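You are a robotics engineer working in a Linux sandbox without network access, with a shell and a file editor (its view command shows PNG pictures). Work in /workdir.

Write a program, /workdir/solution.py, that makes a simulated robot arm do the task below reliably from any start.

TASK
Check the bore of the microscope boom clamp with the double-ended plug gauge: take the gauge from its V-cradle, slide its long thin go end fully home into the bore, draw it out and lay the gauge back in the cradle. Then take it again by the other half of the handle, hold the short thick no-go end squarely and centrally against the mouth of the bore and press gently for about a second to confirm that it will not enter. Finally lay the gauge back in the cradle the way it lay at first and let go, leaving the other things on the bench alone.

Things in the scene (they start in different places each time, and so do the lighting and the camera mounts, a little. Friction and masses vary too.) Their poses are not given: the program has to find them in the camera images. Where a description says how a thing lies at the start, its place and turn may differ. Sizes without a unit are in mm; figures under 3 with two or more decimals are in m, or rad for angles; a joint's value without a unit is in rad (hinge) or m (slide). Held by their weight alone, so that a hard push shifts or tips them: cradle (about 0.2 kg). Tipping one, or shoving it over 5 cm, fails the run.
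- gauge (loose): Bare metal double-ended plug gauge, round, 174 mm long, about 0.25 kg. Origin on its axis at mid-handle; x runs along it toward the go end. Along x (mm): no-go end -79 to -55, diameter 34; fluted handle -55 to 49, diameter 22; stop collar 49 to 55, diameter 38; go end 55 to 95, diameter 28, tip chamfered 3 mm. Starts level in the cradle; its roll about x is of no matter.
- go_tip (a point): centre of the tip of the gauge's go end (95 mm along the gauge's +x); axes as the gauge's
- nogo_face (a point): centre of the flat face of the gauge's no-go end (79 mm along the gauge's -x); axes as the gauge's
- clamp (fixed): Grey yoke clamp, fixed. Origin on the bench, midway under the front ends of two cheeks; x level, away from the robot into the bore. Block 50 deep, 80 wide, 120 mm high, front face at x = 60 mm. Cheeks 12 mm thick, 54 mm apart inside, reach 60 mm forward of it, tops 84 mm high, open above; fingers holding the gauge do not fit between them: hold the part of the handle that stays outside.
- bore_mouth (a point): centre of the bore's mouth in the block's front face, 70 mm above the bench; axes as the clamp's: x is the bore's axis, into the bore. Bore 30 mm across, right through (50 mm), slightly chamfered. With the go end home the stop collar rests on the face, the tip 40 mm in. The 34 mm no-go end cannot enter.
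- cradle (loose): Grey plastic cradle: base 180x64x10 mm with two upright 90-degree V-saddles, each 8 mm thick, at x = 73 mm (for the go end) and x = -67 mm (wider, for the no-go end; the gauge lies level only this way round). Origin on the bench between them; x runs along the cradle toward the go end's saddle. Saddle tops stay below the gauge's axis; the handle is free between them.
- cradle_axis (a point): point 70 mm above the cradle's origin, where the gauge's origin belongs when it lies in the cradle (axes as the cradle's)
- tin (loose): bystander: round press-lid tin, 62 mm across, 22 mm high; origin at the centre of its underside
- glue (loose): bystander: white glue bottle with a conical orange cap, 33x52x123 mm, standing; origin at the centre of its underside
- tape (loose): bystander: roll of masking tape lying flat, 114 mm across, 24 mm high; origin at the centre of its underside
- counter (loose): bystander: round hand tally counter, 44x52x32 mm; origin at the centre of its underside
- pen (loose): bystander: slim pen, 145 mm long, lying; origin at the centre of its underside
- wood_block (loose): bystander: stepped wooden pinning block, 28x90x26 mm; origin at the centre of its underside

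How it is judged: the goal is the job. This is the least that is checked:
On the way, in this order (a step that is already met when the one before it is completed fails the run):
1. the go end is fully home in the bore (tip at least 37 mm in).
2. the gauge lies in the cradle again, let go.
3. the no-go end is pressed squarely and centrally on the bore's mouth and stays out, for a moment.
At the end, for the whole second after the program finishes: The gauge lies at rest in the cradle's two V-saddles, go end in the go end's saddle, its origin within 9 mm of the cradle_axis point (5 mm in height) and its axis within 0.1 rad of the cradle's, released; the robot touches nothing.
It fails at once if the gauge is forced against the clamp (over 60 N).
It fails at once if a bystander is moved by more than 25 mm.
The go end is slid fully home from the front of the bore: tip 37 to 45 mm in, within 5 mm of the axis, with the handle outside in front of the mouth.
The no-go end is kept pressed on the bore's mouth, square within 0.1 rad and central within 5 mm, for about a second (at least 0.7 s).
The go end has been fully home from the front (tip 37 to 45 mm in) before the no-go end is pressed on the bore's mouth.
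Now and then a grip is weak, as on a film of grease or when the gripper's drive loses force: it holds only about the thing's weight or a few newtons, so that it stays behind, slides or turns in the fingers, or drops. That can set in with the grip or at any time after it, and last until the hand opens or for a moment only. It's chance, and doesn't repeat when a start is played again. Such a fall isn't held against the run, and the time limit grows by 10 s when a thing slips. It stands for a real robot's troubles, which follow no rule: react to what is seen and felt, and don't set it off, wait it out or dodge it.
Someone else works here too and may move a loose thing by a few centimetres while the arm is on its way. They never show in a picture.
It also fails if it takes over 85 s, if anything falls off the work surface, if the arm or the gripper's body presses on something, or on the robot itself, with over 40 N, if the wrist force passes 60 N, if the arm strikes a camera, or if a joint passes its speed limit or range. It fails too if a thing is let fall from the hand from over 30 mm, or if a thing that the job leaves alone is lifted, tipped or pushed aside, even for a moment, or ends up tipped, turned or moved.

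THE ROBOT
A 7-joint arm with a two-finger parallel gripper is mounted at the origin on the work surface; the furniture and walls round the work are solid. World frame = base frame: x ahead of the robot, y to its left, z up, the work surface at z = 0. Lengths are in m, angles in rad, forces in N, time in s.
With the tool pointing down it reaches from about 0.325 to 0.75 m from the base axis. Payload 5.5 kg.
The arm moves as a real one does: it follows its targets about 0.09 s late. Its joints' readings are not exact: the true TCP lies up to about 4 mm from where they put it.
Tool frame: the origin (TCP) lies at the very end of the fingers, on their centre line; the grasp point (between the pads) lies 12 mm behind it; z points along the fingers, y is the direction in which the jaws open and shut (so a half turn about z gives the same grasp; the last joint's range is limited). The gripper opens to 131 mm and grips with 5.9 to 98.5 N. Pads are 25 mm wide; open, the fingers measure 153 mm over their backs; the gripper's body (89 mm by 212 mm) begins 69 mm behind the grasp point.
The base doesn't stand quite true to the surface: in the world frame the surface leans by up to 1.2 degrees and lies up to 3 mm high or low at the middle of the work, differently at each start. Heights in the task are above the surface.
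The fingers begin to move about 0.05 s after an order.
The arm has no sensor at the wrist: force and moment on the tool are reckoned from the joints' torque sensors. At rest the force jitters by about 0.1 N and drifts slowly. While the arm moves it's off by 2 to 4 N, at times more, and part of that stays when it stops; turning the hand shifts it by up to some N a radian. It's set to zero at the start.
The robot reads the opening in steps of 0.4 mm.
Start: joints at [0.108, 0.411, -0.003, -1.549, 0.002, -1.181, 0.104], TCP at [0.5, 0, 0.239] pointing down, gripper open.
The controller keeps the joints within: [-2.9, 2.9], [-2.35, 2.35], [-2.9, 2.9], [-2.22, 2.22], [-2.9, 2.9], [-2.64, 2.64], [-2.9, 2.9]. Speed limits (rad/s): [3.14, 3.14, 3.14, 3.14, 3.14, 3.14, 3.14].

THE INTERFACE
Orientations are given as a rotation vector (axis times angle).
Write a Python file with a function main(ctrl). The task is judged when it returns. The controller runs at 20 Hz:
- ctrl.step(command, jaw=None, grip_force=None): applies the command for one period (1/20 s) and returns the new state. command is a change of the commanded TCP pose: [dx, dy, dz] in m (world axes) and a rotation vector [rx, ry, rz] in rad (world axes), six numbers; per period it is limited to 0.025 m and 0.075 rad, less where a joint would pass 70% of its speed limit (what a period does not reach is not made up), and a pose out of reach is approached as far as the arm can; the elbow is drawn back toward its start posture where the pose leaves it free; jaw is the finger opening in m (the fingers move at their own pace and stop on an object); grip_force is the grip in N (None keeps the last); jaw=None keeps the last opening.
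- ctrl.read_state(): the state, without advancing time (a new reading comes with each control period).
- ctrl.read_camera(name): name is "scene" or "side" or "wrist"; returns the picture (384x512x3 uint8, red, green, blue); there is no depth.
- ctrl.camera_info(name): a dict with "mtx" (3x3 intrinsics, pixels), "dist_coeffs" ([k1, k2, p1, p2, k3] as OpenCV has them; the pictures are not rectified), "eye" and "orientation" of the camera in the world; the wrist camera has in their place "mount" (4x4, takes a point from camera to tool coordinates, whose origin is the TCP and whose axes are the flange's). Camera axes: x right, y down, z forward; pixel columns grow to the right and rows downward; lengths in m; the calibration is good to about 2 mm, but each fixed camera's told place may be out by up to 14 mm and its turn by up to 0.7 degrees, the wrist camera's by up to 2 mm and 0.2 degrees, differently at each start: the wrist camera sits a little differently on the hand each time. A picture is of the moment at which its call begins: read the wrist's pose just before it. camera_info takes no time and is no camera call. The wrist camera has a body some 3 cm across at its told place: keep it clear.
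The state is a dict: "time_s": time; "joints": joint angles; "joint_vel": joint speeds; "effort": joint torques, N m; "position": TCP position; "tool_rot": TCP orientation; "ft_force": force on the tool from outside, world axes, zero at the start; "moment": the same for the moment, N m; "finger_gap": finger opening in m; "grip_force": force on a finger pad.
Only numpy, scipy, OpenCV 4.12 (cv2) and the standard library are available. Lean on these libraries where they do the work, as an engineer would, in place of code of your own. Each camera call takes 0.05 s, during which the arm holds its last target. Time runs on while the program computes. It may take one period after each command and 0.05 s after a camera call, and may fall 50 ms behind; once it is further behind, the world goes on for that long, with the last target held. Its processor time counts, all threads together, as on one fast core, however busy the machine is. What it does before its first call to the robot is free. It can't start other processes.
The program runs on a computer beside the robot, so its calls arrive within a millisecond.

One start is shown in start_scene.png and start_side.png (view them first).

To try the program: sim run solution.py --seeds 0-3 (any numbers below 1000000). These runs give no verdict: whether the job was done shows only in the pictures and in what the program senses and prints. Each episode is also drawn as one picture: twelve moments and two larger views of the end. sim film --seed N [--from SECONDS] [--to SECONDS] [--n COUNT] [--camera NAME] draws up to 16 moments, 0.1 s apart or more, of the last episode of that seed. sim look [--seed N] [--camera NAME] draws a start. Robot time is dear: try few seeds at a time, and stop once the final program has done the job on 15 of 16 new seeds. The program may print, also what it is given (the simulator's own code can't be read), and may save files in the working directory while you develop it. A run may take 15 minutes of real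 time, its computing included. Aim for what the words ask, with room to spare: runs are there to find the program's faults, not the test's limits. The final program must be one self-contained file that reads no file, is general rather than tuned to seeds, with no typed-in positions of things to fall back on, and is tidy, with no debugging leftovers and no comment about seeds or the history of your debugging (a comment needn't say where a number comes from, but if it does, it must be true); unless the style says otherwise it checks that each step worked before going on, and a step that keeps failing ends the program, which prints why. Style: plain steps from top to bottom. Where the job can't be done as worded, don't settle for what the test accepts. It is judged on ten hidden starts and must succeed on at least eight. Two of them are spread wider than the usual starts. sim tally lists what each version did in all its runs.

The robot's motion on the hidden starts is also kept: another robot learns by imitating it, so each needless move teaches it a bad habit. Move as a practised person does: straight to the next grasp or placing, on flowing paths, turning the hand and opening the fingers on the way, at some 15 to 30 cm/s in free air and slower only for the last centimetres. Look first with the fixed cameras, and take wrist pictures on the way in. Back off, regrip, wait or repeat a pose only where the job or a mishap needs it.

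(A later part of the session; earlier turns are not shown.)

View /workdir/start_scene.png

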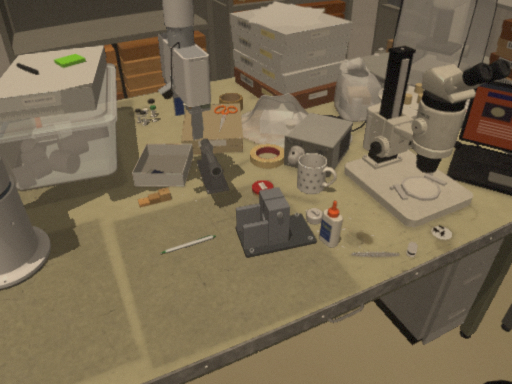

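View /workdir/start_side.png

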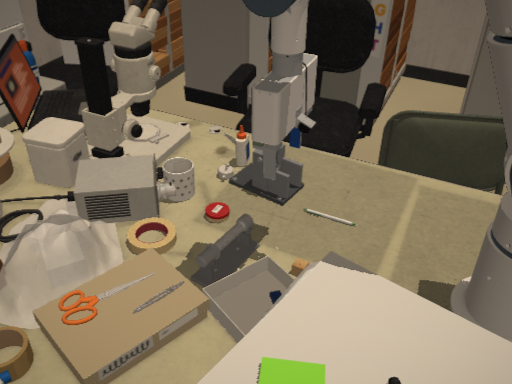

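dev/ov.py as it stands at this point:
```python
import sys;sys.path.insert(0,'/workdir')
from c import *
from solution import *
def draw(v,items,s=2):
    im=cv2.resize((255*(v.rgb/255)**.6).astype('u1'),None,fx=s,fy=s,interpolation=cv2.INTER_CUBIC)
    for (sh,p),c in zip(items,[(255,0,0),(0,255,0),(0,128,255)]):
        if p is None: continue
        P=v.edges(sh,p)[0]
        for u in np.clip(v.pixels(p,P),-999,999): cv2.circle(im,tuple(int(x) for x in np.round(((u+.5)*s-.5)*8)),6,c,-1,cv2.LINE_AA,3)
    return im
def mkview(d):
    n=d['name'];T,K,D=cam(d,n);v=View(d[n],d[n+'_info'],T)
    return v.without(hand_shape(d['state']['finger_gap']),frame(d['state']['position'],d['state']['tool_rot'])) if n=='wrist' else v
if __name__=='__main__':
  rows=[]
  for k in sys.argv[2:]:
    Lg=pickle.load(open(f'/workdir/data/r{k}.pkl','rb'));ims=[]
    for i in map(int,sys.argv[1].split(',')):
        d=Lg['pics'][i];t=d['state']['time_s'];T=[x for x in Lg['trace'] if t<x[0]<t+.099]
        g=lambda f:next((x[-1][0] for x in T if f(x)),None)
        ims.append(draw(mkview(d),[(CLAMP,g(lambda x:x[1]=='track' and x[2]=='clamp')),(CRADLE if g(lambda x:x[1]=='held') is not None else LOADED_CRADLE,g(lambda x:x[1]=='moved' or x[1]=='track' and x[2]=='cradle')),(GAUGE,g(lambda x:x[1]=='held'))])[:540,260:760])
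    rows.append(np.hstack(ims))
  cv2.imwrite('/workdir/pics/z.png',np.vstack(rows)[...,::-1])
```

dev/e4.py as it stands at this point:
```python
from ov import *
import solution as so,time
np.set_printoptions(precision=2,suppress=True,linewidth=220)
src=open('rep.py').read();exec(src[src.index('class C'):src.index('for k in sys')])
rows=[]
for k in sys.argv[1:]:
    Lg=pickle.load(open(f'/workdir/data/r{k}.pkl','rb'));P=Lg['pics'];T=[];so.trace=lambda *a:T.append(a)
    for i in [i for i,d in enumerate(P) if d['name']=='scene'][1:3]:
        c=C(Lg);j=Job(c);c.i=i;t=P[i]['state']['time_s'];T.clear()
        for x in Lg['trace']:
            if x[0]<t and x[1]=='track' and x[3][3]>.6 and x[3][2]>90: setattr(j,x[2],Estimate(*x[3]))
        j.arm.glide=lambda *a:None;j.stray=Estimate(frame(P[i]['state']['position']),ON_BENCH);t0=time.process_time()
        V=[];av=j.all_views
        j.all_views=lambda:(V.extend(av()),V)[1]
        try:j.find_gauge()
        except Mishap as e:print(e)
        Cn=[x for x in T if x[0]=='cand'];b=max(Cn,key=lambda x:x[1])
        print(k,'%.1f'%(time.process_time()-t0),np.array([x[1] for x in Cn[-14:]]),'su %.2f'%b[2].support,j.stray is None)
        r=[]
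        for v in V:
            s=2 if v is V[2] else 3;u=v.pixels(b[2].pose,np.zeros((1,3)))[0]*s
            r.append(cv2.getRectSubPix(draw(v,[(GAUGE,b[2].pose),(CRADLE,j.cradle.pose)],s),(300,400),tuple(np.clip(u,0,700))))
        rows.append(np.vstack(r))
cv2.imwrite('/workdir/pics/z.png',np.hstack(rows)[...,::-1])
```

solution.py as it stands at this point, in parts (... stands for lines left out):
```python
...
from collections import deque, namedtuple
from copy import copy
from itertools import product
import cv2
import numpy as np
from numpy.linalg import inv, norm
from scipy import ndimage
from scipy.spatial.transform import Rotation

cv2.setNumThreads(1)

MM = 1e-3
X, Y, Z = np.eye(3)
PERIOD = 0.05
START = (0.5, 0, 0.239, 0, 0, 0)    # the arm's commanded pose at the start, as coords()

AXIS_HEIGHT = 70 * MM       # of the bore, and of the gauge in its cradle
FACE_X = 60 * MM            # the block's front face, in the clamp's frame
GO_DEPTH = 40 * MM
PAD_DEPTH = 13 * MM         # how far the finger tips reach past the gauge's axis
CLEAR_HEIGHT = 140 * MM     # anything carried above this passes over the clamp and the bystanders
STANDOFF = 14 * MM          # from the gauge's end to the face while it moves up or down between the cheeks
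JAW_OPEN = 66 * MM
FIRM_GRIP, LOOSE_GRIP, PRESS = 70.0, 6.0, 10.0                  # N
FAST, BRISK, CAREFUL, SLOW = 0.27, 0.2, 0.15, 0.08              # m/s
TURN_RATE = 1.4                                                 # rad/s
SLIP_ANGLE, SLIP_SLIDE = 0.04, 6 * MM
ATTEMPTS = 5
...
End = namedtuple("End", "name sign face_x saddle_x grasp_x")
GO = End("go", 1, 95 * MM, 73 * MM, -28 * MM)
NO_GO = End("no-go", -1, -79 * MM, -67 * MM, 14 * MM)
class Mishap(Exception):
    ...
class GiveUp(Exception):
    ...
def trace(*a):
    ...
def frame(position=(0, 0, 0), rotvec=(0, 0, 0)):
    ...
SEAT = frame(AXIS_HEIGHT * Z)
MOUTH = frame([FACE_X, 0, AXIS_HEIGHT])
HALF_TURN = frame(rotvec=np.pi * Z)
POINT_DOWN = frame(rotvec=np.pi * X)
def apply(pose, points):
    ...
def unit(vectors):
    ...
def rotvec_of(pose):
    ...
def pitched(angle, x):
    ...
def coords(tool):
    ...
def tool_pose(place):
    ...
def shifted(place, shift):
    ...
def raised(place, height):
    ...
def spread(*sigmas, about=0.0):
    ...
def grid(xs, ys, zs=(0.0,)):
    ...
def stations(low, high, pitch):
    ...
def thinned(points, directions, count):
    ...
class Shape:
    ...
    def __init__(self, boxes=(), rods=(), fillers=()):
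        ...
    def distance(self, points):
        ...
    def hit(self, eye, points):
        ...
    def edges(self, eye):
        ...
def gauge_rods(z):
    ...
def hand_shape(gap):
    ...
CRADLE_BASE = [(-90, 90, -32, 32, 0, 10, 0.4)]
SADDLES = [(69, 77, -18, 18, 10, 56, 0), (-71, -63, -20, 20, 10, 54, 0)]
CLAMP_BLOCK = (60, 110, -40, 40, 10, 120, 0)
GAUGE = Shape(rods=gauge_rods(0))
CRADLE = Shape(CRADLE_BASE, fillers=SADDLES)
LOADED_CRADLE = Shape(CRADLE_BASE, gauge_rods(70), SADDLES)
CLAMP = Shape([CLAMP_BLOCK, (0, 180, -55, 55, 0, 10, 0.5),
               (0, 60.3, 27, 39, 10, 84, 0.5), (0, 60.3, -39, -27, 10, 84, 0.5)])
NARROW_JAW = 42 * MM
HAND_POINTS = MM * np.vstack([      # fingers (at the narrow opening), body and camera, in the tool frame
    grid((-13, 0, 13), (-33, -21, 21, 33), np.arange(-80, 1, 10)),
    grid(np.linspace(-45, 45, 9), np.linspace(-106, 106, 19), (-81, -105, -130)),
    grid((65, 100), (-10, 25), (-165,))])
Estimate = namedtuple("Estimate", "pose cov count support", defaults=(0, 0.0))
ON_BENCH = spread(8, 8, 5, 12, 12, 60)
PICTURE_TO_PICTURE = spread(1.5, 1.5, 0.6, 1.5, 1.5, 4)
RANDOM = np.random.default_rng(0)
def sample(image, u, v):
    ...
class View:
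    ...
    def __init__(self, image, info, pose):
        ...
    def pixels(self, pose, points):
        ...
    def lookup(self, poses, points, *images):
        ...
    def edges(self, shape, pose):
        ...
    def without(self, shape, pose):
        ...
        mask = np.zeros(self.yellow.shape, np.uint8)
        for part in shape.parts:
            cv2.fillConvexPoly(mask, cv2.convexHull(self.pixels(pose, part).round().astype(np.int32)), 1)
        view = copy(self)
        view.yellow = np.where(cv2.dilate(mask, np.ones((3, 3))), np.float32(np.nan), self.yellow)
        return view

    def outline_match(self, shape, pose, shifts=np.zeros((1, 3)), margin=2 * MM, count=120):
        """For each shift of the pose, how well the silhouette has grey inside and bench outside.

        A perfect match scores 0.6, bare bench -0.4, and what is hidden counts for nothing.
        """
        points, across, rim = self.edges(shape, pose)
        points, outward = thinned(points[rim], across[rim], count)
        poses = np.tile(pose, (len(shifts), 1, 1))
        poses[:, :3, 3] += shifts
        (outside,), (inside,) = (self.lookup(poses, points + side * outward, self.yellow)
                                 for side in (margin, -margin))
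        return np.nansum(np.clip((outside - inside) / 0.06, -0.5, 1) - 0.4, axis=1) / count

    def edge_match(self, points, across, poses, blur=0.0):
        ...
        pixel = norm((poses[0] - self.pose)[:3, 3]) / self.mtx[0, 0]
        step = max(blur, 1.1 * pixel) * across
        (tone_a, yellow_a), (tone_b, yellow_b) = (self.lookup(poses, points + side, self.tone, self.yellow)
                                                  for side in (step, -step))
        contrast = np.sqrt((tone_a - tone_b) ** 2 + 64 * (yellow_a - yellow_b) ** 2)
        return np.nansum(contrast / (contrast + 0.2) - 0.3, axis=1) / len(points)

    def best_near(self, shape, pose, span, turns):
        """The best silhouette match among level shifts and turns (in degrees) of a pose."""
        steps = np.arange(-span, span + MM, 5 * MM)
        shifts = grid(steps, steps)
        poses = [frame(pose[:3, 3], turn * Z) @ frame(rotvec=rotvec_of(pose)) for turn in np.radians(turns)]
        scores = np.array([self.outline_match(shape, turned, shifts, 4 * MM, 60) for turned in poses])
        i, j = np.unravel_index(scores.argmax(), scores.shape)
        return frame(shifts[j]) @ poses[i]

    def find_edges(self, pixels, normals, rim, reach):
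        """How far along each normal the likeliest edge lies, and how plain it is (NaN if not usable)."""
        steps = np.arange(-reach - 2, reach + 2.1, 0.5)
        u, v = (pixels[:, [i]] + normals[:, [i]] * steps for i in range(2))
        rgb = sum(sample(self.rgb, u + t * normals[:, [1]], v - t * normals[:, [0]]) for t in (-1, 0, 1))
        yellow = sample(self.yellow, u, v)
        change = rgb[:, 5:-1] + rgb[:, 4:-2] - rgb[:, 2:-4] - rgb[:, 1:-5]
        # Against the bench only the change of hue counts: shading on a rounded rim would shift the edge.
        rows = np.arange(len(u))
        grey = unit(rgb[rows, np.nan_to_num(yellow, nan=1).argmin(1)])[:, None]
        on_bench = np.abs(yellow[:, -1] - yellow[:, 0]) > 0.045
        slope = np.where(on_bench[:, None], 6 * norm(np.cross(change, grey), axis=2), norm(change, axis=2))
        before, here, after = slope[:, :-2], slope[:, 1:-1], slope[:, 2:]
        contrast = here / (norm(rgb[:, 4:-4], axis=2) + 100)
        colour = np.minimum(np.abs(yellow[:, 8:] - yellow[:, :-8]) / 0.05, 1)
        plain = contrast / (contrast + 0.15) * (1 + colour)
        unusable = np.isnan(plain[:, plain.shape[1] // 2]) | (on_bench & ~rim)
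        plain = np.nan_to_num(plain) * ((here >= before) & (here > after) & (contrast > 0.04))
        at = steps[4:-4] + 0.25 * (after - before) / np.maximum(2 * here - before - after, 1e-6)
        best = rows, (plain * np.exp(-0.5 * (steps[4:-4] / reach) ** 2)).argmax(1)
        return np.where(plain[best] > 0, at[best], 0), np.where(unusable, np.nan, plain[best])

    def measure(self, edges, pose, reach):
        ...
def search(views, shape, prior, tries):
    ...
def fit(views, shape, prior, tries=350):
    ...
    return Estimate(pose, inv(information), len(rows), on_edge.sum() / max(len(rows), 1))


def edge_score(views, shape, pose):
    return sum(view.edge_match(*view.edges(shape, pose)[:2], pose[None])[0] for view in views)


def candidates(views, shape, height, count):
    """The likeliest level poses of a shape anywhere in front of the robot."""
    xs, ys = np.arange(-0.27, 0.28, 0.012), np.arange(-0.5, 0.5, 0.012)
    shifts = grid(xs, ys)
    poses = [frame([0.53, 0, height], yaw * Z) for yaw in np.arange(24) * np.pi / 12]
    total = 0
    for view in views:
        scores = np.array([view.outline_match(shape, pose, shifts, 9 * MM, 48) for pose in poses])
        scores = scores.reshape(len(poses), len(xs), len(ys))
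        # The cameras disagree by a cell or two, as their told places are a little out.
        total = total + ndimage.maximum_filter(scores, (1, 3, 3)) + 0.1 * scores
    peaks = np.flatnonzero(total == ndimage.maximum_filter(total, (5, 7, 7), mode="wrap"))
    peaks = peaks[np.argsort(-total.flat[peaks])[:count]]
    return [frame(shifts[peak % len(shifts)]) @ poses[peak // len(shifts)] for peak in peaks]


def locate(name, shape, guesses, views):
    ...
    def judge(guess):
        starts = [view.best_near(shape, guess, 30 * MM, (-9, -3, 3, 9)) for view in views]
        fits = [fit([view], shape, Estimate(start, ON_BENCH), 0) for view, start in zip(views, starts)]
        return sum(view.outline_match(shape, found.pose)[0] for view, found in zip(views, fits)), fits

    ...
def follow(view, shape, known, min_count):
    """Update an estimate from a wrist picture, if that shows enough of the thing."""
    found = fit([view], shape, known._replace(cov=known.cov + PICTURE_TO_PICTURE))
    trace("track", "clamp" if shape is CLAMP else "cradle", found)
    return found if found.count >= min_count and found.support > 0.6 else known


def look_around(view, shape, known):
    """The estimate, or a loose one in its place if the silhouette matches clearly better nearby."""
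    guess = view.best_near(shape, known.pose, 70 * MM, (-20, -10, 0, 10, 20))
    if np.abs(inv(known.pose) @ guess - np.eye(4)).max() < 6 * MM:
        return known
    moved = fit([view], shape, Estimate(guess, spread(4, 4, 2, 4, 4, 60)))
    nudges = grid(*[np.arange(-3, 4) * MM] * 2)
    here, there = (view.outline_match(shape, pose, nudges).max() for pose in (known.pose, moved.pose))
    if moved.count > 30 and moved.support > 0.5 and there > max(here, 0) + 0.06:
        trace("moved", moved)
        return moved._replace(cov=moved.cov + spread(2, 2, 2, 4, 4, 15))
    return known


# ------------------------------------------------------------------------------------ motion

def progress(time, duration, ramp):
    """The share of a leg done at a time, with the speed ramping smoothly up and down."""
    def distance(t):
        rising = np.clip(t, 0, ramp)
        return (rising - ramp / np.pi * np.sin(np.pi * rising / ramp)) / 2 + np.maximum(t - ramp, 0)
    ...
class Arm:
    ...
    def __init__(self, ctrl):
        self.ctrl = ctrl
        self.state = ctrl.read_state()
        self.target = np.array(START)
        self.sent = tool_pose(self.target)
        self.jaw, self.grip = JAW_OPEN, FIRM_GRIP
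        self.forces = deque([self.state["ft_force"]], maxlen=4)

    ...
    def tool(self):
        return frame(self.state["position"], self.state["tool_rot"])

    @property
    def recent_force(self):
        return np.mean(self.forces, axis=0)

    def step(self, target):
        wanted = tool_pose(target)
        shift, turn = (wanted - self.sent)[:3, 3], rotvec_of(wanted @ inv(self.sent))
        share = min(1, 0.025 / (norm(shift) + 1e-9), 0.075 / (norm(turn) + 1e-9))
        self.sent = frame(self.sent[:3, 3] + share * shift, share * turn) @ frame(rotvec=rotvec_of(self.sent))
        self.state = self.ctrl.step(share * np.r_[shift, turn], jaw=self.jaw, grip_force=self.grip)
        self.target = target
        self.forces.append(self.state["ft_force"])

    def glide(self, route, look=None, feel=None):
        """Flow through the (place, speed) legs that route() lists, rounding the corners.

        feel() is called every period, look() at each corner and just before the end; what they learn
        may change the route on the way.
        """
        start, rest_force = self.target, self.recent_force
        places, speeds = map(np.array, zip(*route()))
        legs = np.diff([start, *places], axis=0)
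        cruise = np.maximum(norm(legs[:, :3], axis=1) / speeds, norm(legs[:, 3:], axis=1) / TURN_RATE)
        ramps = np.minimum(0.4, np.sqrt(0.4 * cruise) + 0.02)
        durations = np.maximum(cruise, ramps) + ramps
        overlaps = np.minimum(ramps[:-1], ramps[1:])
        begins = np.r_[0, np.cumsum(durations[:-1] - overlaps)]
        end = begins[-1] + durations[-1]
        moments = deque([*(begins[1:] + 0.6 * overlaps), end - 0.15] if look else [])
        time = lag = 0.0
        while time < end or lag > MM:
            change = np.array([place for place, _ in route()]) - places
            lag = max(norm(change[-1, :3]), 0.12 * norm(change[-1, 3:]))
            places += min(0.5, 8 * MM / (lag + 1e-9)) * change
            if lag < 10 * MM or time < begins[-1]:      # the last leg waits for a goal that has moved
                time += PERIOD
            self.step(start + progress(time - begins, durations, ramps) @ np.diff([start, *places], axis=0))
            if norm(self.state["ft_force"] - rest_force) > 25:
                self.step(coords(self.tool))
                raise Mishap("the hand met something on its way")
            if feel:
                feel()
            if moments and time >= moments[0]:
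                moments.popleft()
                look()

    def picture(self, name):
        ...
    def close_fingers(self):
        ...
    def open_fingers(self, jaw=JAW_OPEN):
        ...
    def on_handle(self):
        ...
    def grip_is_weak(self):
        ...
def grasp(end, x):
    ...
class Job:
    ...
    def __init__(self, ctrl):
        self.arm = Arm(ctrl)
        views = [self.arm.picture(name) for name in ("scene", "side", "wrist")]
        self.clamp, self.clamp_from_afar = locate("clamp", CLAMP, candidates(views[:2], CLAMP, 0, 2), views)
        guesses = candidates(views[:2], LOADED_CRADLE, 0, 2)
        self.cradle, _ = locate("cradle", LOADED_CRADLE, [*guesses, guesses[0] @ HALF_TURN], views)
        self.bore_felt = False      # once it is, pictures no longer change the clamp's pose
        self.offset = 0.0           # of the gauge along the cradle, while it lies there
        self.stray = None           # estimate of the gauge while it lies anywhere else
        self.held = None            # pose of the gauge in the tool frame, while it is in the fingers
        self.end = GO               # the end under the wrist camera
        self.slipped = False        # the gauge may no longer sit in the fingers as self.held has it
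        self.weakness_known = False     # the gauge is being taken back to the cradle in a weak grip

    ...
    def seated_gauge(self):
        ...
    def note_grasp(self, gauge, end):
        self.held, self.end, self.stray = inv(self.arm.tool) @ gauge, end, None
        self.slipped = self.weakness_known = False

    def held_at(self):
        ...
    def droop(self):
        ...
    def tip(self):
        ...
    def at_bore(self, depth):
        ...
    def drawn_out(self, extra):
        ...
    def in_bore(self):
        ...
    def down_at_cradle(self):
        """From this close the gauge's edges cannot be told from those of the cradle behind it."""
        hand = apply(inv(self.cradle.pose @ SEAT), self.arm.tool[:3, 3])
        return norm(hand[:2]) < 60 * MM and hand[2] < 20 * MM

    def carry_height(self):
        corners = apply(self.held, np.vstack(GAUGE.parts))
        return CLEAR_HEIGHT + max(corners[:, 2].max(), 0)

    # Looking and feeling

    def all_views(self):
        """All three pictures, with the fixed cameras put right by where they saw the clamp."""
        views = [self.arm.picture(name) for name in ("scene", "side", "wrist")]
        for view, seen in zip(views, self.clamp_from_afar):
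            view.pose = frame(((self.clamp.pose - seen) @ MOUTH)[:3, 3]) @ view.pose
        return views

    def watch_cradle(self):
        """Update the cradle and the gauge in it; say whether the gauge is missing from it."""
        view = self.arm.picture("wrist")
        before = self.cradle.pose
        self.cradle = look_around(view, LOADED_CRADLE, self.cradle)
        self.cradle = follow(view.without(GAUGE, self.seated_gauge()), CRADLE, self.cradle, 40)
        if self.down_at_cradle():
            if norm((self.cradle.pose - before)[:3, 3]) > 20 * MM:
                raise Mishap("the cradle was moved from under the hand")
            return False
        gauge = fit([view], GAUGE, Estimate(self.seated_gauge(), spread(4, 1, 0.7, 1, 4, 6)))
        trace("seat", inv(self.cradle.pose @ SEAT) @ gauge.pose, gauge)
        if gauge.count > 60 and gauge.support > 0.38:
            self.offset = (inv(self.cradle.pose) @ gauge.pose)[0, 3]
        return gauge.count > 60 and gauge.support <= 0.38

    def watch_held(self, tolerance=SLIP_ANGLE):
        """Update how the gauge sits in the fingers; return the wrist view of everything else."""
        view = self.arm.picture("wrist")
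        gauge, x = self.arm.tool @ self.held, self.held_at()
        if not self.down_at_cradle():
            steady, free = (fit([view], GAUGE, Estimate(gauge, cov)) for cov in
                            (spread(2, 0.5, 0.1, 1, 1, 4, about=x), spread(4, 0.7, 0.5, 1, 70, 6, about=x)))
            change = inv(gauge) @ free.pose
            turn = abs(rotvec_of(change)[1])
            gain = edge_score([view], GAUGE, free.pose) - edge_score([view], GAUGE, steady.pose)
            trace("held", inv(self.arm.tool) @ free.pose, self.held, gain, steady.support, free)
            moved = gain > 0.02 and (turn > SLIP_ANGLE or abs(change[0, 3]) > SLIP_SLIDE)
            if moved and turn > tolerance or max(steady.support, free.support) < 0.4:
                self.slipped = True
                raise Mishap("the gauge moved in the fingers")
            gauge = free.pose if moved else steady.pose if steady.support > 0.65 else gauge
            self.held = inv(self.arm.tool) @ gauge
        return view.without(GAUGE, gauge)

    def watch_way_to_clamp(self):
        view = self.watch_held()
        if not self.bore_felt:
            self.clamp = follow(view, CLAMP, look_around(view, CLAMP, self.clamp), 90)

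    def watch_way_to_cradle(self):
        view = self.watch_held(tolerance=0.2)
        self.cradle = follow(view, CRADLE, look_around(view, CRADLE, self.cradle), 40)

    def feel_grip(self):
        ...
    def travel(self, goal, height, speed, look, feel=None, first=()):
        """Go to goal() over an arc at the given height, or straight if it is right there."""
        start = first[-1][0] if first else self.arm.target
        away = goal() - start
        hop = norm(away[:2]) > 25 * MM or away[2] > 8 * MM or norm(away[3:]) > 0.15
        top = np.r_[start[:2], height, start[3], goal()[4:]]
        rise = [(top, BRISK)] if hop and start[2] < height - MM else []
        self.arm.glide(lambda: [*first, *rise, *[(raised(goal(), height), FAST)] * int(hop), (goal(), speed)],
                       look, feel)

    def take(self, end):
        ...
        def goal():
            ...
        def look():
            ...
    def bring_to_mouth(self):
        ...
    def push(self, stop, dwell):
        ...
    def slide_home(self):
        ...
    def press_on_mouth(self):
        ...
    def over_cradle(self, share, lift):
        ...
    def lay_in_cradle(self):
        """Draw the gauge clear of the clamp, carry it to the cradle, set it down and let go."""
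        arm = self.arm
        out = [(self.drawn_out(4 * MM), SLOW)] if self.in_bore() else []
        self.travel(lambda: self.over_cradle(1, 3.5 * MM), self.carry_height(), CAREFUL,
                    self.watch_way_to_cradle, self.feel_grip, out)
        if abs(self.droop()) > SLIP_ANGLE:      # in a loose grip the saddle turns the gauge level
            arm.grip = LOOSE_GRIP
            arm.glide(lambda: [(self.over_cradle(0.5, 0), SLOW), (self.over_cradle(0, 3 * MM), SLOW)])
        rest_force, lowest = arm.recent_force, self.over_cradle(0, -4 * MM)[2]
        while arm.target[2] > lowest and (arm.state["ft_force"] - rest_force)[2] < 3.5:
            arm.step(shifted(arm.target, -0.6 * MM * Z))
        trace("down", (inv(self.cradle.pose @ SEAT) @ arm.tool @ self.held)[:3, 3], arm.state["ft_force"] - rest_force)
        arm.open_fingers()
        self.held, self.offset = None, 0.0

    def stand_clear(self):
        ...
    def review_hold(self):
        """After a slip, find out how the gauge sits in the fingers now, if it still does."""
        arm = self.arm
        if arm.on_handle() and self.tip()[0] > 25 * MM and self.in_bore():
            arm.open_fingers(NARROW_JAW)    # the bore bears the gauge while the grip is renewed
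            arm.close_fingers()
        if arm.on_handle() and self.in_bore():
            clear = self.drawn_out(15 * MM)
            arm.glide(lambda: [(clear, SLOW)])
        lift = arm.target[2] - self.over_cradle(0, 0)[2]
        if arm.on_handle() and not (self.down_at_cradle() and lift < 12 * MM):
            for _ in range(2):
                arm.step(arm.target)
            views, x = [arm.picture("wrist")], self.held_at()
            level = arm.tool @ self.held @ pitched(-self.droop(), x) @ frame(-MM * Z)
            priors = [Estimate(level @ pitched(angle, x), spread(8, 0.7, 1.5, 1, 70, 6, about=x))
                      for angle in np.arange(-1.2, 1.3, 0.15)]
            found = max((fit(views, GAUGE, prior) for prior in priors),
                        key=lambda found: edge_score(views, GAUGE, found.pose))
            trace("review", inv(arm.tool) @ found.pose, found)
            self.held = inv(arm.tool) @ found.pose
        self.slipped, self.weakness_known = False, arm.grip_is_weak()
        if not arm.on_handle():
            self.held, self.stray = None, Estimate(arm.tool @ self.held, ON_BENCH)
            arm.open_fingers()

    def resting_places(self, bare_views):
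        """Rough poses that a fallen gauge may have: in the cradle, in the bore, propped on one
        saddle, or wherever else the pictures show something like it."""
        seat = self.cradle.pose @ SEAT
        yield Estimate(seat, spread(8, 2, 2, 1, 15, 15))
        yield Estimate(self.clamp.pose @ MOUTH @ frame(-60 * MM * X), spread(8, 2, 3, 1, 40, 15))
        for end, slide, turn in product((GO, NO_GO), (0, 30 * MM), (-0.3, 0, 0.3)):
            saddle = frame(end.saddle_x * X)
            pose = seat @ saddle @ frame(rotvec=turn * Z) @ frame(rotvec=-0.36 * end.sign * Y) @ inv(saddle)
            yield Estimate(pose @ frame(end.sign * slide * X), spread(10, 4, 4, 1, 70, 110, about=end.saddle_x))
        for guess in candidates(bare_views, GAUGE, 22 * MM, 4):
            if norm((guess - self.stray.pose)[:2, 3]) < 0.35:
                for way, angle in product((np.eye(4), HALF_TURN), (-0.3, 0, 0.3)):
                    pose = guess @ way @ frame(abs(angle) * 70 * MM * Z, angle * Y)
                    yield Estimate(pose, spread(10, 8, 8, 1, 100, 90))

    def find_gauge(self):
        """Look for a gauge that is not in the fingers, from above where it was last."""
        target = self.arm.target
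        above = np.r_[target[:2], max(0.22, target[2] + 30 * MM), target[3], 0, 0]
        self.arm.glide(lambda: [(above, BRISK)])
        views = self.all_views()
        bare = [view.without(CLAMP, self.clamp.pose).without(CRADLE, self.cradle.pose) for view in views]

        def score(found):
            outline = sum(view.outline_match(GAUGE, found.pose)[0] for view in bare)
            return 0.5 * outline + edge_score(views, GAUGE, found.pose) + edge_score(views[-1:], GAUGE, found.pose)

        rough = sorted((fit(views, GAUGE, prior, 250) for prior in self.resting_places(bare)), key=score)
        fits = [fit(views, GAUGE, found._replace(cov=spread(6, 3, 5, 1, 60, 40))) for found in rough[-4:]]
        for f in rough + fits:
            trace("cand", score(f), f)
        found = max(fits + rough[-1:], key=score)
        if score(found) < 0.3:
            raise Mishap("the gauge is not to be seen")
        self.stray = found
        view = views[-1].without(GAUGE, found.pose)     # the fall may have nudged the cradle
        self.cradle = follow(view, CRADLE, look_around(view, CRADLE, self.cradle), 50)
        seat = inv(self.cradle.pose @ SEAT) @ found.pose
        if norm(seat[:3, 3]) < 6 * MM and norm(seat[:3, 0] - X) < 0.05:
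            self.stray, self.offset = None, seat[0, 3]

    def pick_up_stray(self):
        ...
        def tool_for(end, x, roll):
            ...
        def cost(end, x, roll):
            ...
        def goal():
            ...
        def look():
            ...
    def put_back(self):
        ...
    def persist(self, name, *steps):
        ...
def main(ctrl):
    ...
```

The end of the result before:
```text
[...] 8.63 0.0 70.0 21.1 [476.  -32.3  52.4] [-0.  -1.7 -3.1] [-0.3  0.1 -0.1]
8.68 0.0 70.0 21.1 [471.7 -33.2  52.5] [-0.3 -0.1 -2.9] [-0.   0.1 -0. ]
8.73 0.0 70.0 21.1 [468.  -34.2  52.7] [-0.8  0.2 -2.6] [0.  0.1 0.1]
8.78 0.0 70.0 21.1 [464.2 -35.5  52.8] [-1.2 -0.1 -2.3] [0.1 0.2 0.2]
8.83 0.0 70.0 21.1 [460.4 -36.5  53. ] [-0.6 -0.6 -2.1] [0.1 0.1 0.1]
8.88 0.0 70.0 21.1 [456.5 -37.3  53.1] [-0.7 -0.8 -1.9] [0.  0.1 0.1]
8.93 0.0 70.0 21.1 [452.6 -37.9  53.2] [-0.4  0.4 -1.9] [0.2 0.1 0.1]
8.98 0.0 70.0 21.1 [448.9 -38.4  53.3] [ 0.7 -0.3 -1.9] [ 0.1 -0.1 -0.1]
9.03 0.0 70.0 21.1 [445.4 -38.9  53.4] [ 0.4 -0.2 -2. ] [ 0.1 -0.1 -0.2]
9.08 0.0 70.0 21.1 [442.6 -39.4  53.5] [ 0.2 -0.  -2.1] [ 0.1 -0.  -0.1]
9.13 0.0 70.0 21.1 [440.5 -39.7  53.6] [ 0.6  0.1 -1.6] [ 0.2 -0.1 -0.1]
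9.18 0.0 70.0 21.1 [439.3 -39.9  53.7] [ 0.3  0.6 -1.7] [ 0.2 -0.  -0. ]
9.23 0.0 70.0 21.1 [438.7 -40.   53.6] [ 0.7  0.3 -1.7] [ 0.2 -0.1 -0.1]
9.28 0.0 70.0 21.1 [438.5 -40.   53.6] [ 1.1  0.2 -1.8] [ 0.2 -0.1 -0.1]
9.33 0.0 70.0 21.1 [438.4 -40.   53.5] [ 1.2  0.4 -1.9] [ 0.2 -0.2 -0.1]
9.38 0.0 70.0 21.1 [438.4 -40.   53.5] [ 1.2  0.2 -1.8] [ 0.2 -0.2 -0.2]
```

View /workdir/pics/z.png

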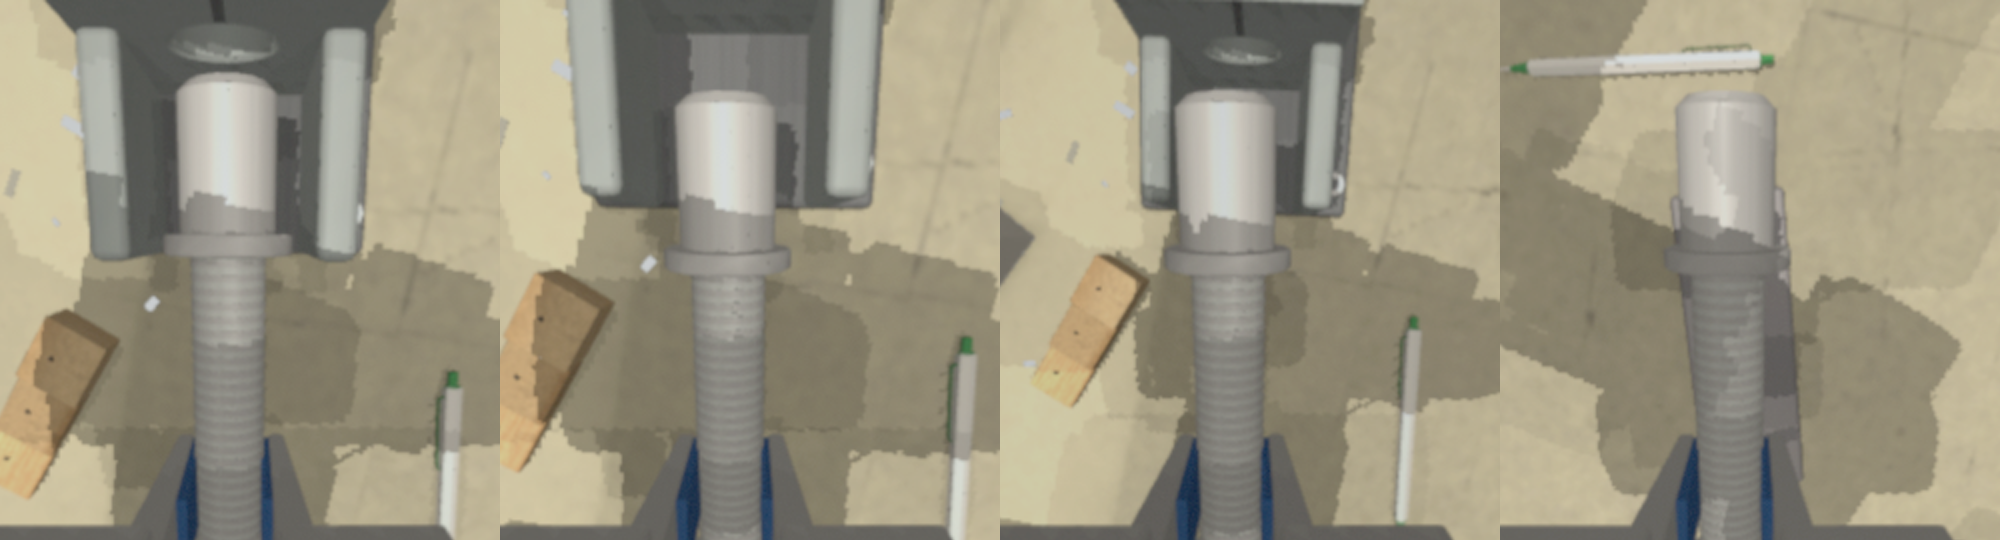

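```bash
cd /workdir; python3 - <<'E'
s=open('solution.py').read()
def rep(a,b):
    global s
    assert a in s,a
    s=s.replace(a,b)
def cut(a,b,new):
    global s
    i=s.index(a);j=s.index(b,i);s=s[:i]+new+s[j:]
# fair comparison when looking for a moved thing
cut('    def outline_match','        points, across, rim = self.edges','''    def outline_match(self, shape, pose, shifts=np.zeros((1, 3)), margin=2 * MM, count=120, par=0.4):
        """For each shift of the pose, how well the silhouette has grey inside and bench outside.

        A perfect match scores 1 - par, bare bench -par, and what is hidden counts for nothing.
        """
''')
rep("-0.5, 1) - 0.4, axis=1)","-0.5, 1) - par, axis=1)")
cut('    def best_near','    def find_edges','')
rep('''def candidates(''','''def best_near(views, shape, pose, span, turns):
    """The best silhouette match among level shifts and turns (in degrees) of a pose."""
    steps = np.arange(-span, span + MM, 5 * MM)
    shifts = grid(steps, steps)
    poses = [frame(pose[:3, 3], turn * Z) @ frame(rotvec=rotvec_of(pose)) for turn in np.radians(turns)]
    scores = np.array([sum(view.outline_match(shape, turned, shifts, 4 * MM, 60, 0.5) for view in views)
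                       for turned in poses])
    i, j = np.unravel_index((scores - 0.5 * norm(shifts, axis=1)).argmax(), scores.shape)
    return frame(shifts[j]) @ poses[i]


def candidates(''')
rep("view.best_near(shape, guess, 30","best_near([view], shape, guess, 30")
cut('def look_around','# ------------------------------------------------------------------------------------ motion','''def look_around(views, shape, known):
    """The estimate, unless the pictures contradict it and show the thing somewhere near instead."""
    def agreement(pose):
        nudges = grid(*[np.arange(-3, 4) * MM] * 2)
        return np.mean([view.outline_match(shape, pose, nudges, 3 * MM, par=0.9).max() for view in views])

    here = agreement(known.pose)
    if here > 0:
        return known
    guess = best_near(views, shape, known.pose, 70 * MM, (-24, -16, -8, 0, 8, 16, 24))
    moved = fit(views, shape, Estimate(guess, spread(4, 4, 2, 4, 4, 60)))
    trace("around", here, agreement(moved.pose), moved)
    if moved.count > 30 and moved.support > 0.5 and agreement(moved.pose) > here + 0.05:
        trace("moved", moved)
        return moved._replace(cov=moved.cov + spread(2, 2, 2, 4, 4, 15))
    return known


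''')
rep("look_around(view, CLAMP","look_around([view], CLAMP")
cut('    def all_views','    def watch_held','''    def all_views(self):
        """All three pictures, with the fixed cameras put right by where they saw the clamp."""
        views = [self.arm.picture(name) for name in CAMERAS]
        for view, seen in zip(views, self.clamp_from_afar):
            view.pose = frame(((self.clamp.pose - seen) @ MOUTH)[:3, 3]) @ view.pose
        return views

    def follow_cradle(self, view, gauge, shape):
        """Update the cradle, which may have been moved; gauge() is the pose of the gauge that hides it."""
        before = self.cradle.pose
        self.cradle = look_around([view.without(GAUGE, gauge()) if shape is CRADLE else view], shape, self.cradle)
        self.cradle = follow(view.without(GAUGE, gauge()), CRADLE, self.cradle, 40)
        if norm((self.cradle.pose - before)[:3, 3]) > 10 * MM and self.down_at_cradle():
            raise Mishap("the cradle was moved from under the hand")

    def watch_cradle(self):
        """Update the cradle and the gauge in it; say whether the gauge is missing from it."""
        view = self.arm.picture("wrist")
        self.follow_cradle(view, self.seated_gauge, LOADED_CRADLE)
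        if self.down_at_cradle():
            return False
        gauge = fit([view], GAUGE, Estimate(self.seated_gauge(), spread(4, 1, 0.7, 1, 4, 6)))
        trace("seat", inv(self.cradle.pose @ SEAT) @ gauge.pose, gauge)
        if gauge.count > 60 and gauge.support > 0.38:
            self.offset = (inv(self.cradle.pose) @ gauge.pose)[0, 3]
        return gauge.count > 60 and gauge.support <= 0.38

''')
rep('''        view = self.watch_held(tolerance=0.2)
        self.cradle = follow(view, CRADLE, look_around(view, CRADLE, self.cradle), 40)
''','''        view = self.watch_held(tolerance=0.2)
        self.follow_cradle(view, lambda: self.arm.tool @ self.held, CRADLE)
''')
rep("hand[2] < 20 * MM","hand[2] < 35 * MM")
rep("end - 0.15]","end - 0.3]")
rep('''        views = [self.arm.picture(name) for name in ("scene", "side", "wrist")]
''','''        self.first_views = views = [self.arm.picture(name) for name in CAMERAS]
''')
rep("PERIOD = 0.05\n",'PERIOD = 0.05\nCAMERAS = ("scene", "side", "wrist")\n')
rep('''        bare = [view.without(CLAMP, self.clamp.pose).without(CRADLE, self.cradle.pose) for view in views]
''','''        self.cradle = look_around(views, CRADLE, self.cradle)
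        bare = [view.without(CLAMP, self.clamp.pose).without(CRADLE, self.cradle.pose) for view in views]
        for view, first in zip(bare, self.first_views[:2]):     # only what is newly grey can be the gauge
            view.yellow = view.yellow - first.yellow
''')
rep('''        self.cradle = follow(view, CRADLE, look_around(view, CRADLE, self.cradle), 50)
''','''        self.cradle = follow(view, CRADLE, look_around([view], CRADLE, self.cradle), 50)
''')
rep("            if norm((guess - self.stray.pose)[:2, 3]) < 0.35:","            if norm((guess - self.stray.pose)[:2, 3]) < 0.35 and norm(guess[:2, 3]) < 0.78:")
rep('''        hop = norm(away[:2]) > 25 * MM or away[2] > 8 * MM or norm(away[3:]) > 0.15
''','''        hop = norm(away[:2]) > (25 if away[2] < -30 * MM else 7) * MM or away[2] > 14 * MM or norm(away[3:]) > 0.15
''')
# doubtful hold
rep("self.slipped, self.weakness_known = False, arm.grip_is_weak()","self.slipped, self.doubtful = False, True")
rep("self.weakness_known = False     # the gauge is being taken back to the cradle in a weak grip","self.doubtful = False       # it has slipped, so that self.held is rough and the grip may be weak")
rep("weakness_known","doubtful")
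rep("self.over_cradle(1, 3.5 * MM)","self.over_cradle(1, (10 if self.doubtful else 3.5) * MM)")
rep("        if abs(self.droop()) > SLIP_ANGLE:      # in","        if self.doubtful or abs(self.droop()) > SLIP_ANGLE:     # in")
rep("(self.over_cradle(0.5, 0), SLOW)","(self.over_cradle(0.5, 4 * MM), SLOW)")
# make up what the controller clipped
rep('''    def step(self, target):
        wanted = tool_pose(target)
''','''    def step(self, target):
        """Command one period toward the target, making up any earlier command that the arm fell short of."""
        short = coords(self.sent) - coords(self.tool)
        adrift = norm(short[:3]) > 12 * MM or norm(short[3:]) > 0.05
        self.periods_adrift = self.periods_adrift + 1 if adrift and norm(self.state["joint_vel"]) < 0.06 else 0
        if self.periods_adrift > 2:
            self.sent, self.periods_adrift = self.tool, 0
        wanted = tool_pose(target)
''')
rep('''        self.jaw, self.grip = JAW_OPEN, FIRM_GRIP
''','''        self.periods_adrift = 0
        self.jaw, self.grip = JAW_OPEN, FIRM_GRIP
''')
open('solution.py','w').write(s)
E
cd dev; export OMP_NUM_THREADS=1 OPENBLAS_NUM_THREADS=1; python3 e4.py 15 16 17 18 19 20 21 24; cat > e5.py <<'E'
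# look_around on recorded pictures: false jumps from the true pose, and recovery from a displaced belief
from ov import *
import solution as so
np.set_printoptions(precision=2,suppress=True,linewidth=220)
rng=np.random.default_rng(1)
for k in sys.argv[1:]:
    Lg=pickle.load(open(f'/workdir/data/r{k}.pkl','rb'));held=None;out=[];good=None
    for d in Lg['pics'][3:]:
        t=d['state']['time_s']
        if d['name']!='wrist' or t>(11 if k=='24' else 99): continue
        T=[x for x in Lg['trace'] if t<x[0]<t+.11];c=[x[3] for x in T if x[1]=='track' and x[2]=='cradle']
        held=next((x[3] for x in T if x[1]=='held'),held)
        if not c: continue
        if c[0][3]>.8 and c[0][2]>60 and not(k=='24' and t>10): good=Estimate(*c[0])
        if good is None: continue
        v=mkview(d);tool=frame(d['state']['position'],d['state']['tool_rot']);carry=d['state']['finger_gap']<.03
        if carry and held is None: continue
        if carry and not any(x[1]=='held' for x in T) and not any(x[1]=='down' and t<x[0]<t+1.5 for x in Lg['trace']): continue
        if carry: v=v.without(GAUGE,tool@held)
        sh=CRADLE if carry else LOADED_CRADLE
        err=lambda e:int(norm((e.pose-good.pose)[:3,3])*1e3)
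        r=[err(look_around([v],sh,good))]
        for a in (0,np.pi,1,4.5):
            r.append(err(look_around([v],sh,good._replace(pose=good.pose@frame(.035*np.array([np.cos(a),np.sin(a),0]),rng.uniform(-.2,.2)*(a not in(0,np.pi))*Z)))))
        out.append(('C' if carry else 'L')+'%d:'%(tool[2,3]*1e3)+','.join(map(str,r)))
    print(k,*out)
E
python3 e5.py 3 7 11 12 13 24
```

```text
15 1.2 [0.7  0.91 1.21 1.29 1.3  1.31 1.55 1.55 1.55 1.56 1.55 1.55 1.55 1.55] su 0.65 False
16 1.1 [0.31 0.36 0.42 0.5  0.54 0.84 0.84 0.84 0.85 0.86 0.85 0.84 0.83 0.83] su 0.57 False
16 1.5 [0.43 0.45 0.45 0.47 0.72 0.74 0.79 0.79 0.8  0.8  0.83 0.81 0.79 0.83] su 0.59 False
17 1.2 [0.35 0.36 0.42 0.46 0.49 0.49 0.51 0.52 0.55 0.61 0.53 0.62 0.61 0.5 ] su 0.59 False
17 1.3 [0.4  0.43 0.46 0.49 0.51 0.52 0.53 0.59 0.6  0.63 0.53 0.51 0.51 0.62] su 0.39 False
18 1.3 [0.35 0.47 0.49 0.51 0.52 0.93 0.98 1.   1.   1.   1.01 1.   1.   1.  ] su 0.72 False
18 1.3 [0.51 0.54 0.57 0.59 0.61 1.07 1.08 1.08 1.08 1.08 1.08 1.07 1.07 1.07] su 0.71 False
19 1.1 [0.62 0.78 0.83 0.88 0.98 1.   1.09 1.5  1.5  1.5  1.5  1.5  1.5  1.5 ] su 0.74 False
20 1.4 [0.75 0.95 0.98 0.99 1.12 1.13 1.16 1.62 1.72 1.74 1.67 1.71 1.72 1.72] su 0.63 False
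21 1.3 [0.97 1.05 1.07 1.1  1.11 1.14 1.2  1.61 1.61 1.63 1.11 1.62 1.61 1.62] su 0.63 False
24 0.9 [0.49 0.5  0.5  0.51 0.51 0.51 0.52 0.54 0.54 0.62 0.57 0.58 0.61 0.6 ] su 0.47 False
24 1.2 [0.44 0.47 0.51 0.53 0.58 0.59 0.63 0.64 0.68 0.7  0.64 0.69 0.67 0.69] su 0.43 False
3 L147:0,0,0,0,0 L56:0,0,0,0,0 C57:0,0,0,0,0 C134:0,1,1,1,1 C143:0,35,35,6,35 C61:0,0,35,0,0 L106:0,0,0,0,0 L112:0,0,0,0,0 L56:0,0,0,0,0 C52:0,1,1,1,1 C134:0,2,2,2,2 C140:0,35,1,1,3 C59:0,35,0,0,0 L139:0,0,0,0,0
7 L146:0,5,5,5,5 L57:0,5,5,4,4 C64:0,4,4,4,5 C138:0,3,3,3,3 C145:0,34,34,20,10 C65:0,0,34,0,0 L104:0,0,0,0,0 L112:0,0,0,0,0 L61:0,0,0,0,0 C59:0,1,2,2,1 C132:0,3,3,3,3 C143:0,2,2,2,2 C65:0,35,0,0,0 L139:0,0,0,0,0
11 L147:0,2,2,2,2 L57:0,3,3,3,3 C56:0,2,2,2,34 C134:0,4,4,4,4 C140:0,1,34,1,1 C59:0,0,34,0,0 L109:0,1,1,1,1 L116:0,0,0,0,0 L62:0,0,0,0,0 C49:0,4,4,4,4 C132:0,1,2,1,2 C138:0,34,6,18,23 C58:0,34,6,33,6 L139:0,4,4,1,1
12 L150:0,0,0,0,0 L58:0,0,0,0,0 C63:0,34,34,34,34 C138:0,3,3,4,1 C145:0,21,34,15,14 C65:0,0,34,0,0 L104:0,0,0,0,0 L111:0,0,0,0,0 L60:0,0,0,0,0 C58:0,34,34,35,35 C132:0,4,4,6,4 C141:0,34,0,10,0 C66:0,34,0,0,0 L139:0,0,0,0,0
13 L148:0,5,5,6,6 L61:0,5,5,5,5 C64:0,35,34,34,34 C132:0,6,6,6,7 C142:0,0,34,0,16 C66:0,0,35,0,0 L106:0,0,0,0,0 L113:0,0,0,0,0 L60:0,0,0,0,0 C58:0,35,35,34,34 C132:0,5,4,4,5 C141:0,35,0,0,0 C64:0,34,0,0,0 L52:0,0,0,0,0 C59:0,34,34,35,34 C133:0,0,0,0,0 C142:0,34,0,0,0 C65:0,35,0,0,0 L139:0,1,1,1,1
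24 L148:0,5,5,5,5 L60:0,5,5,5,5 C60:0,2,2,2,2 C137:0,1,1,1,1 C143:0,16,35,6,36
```

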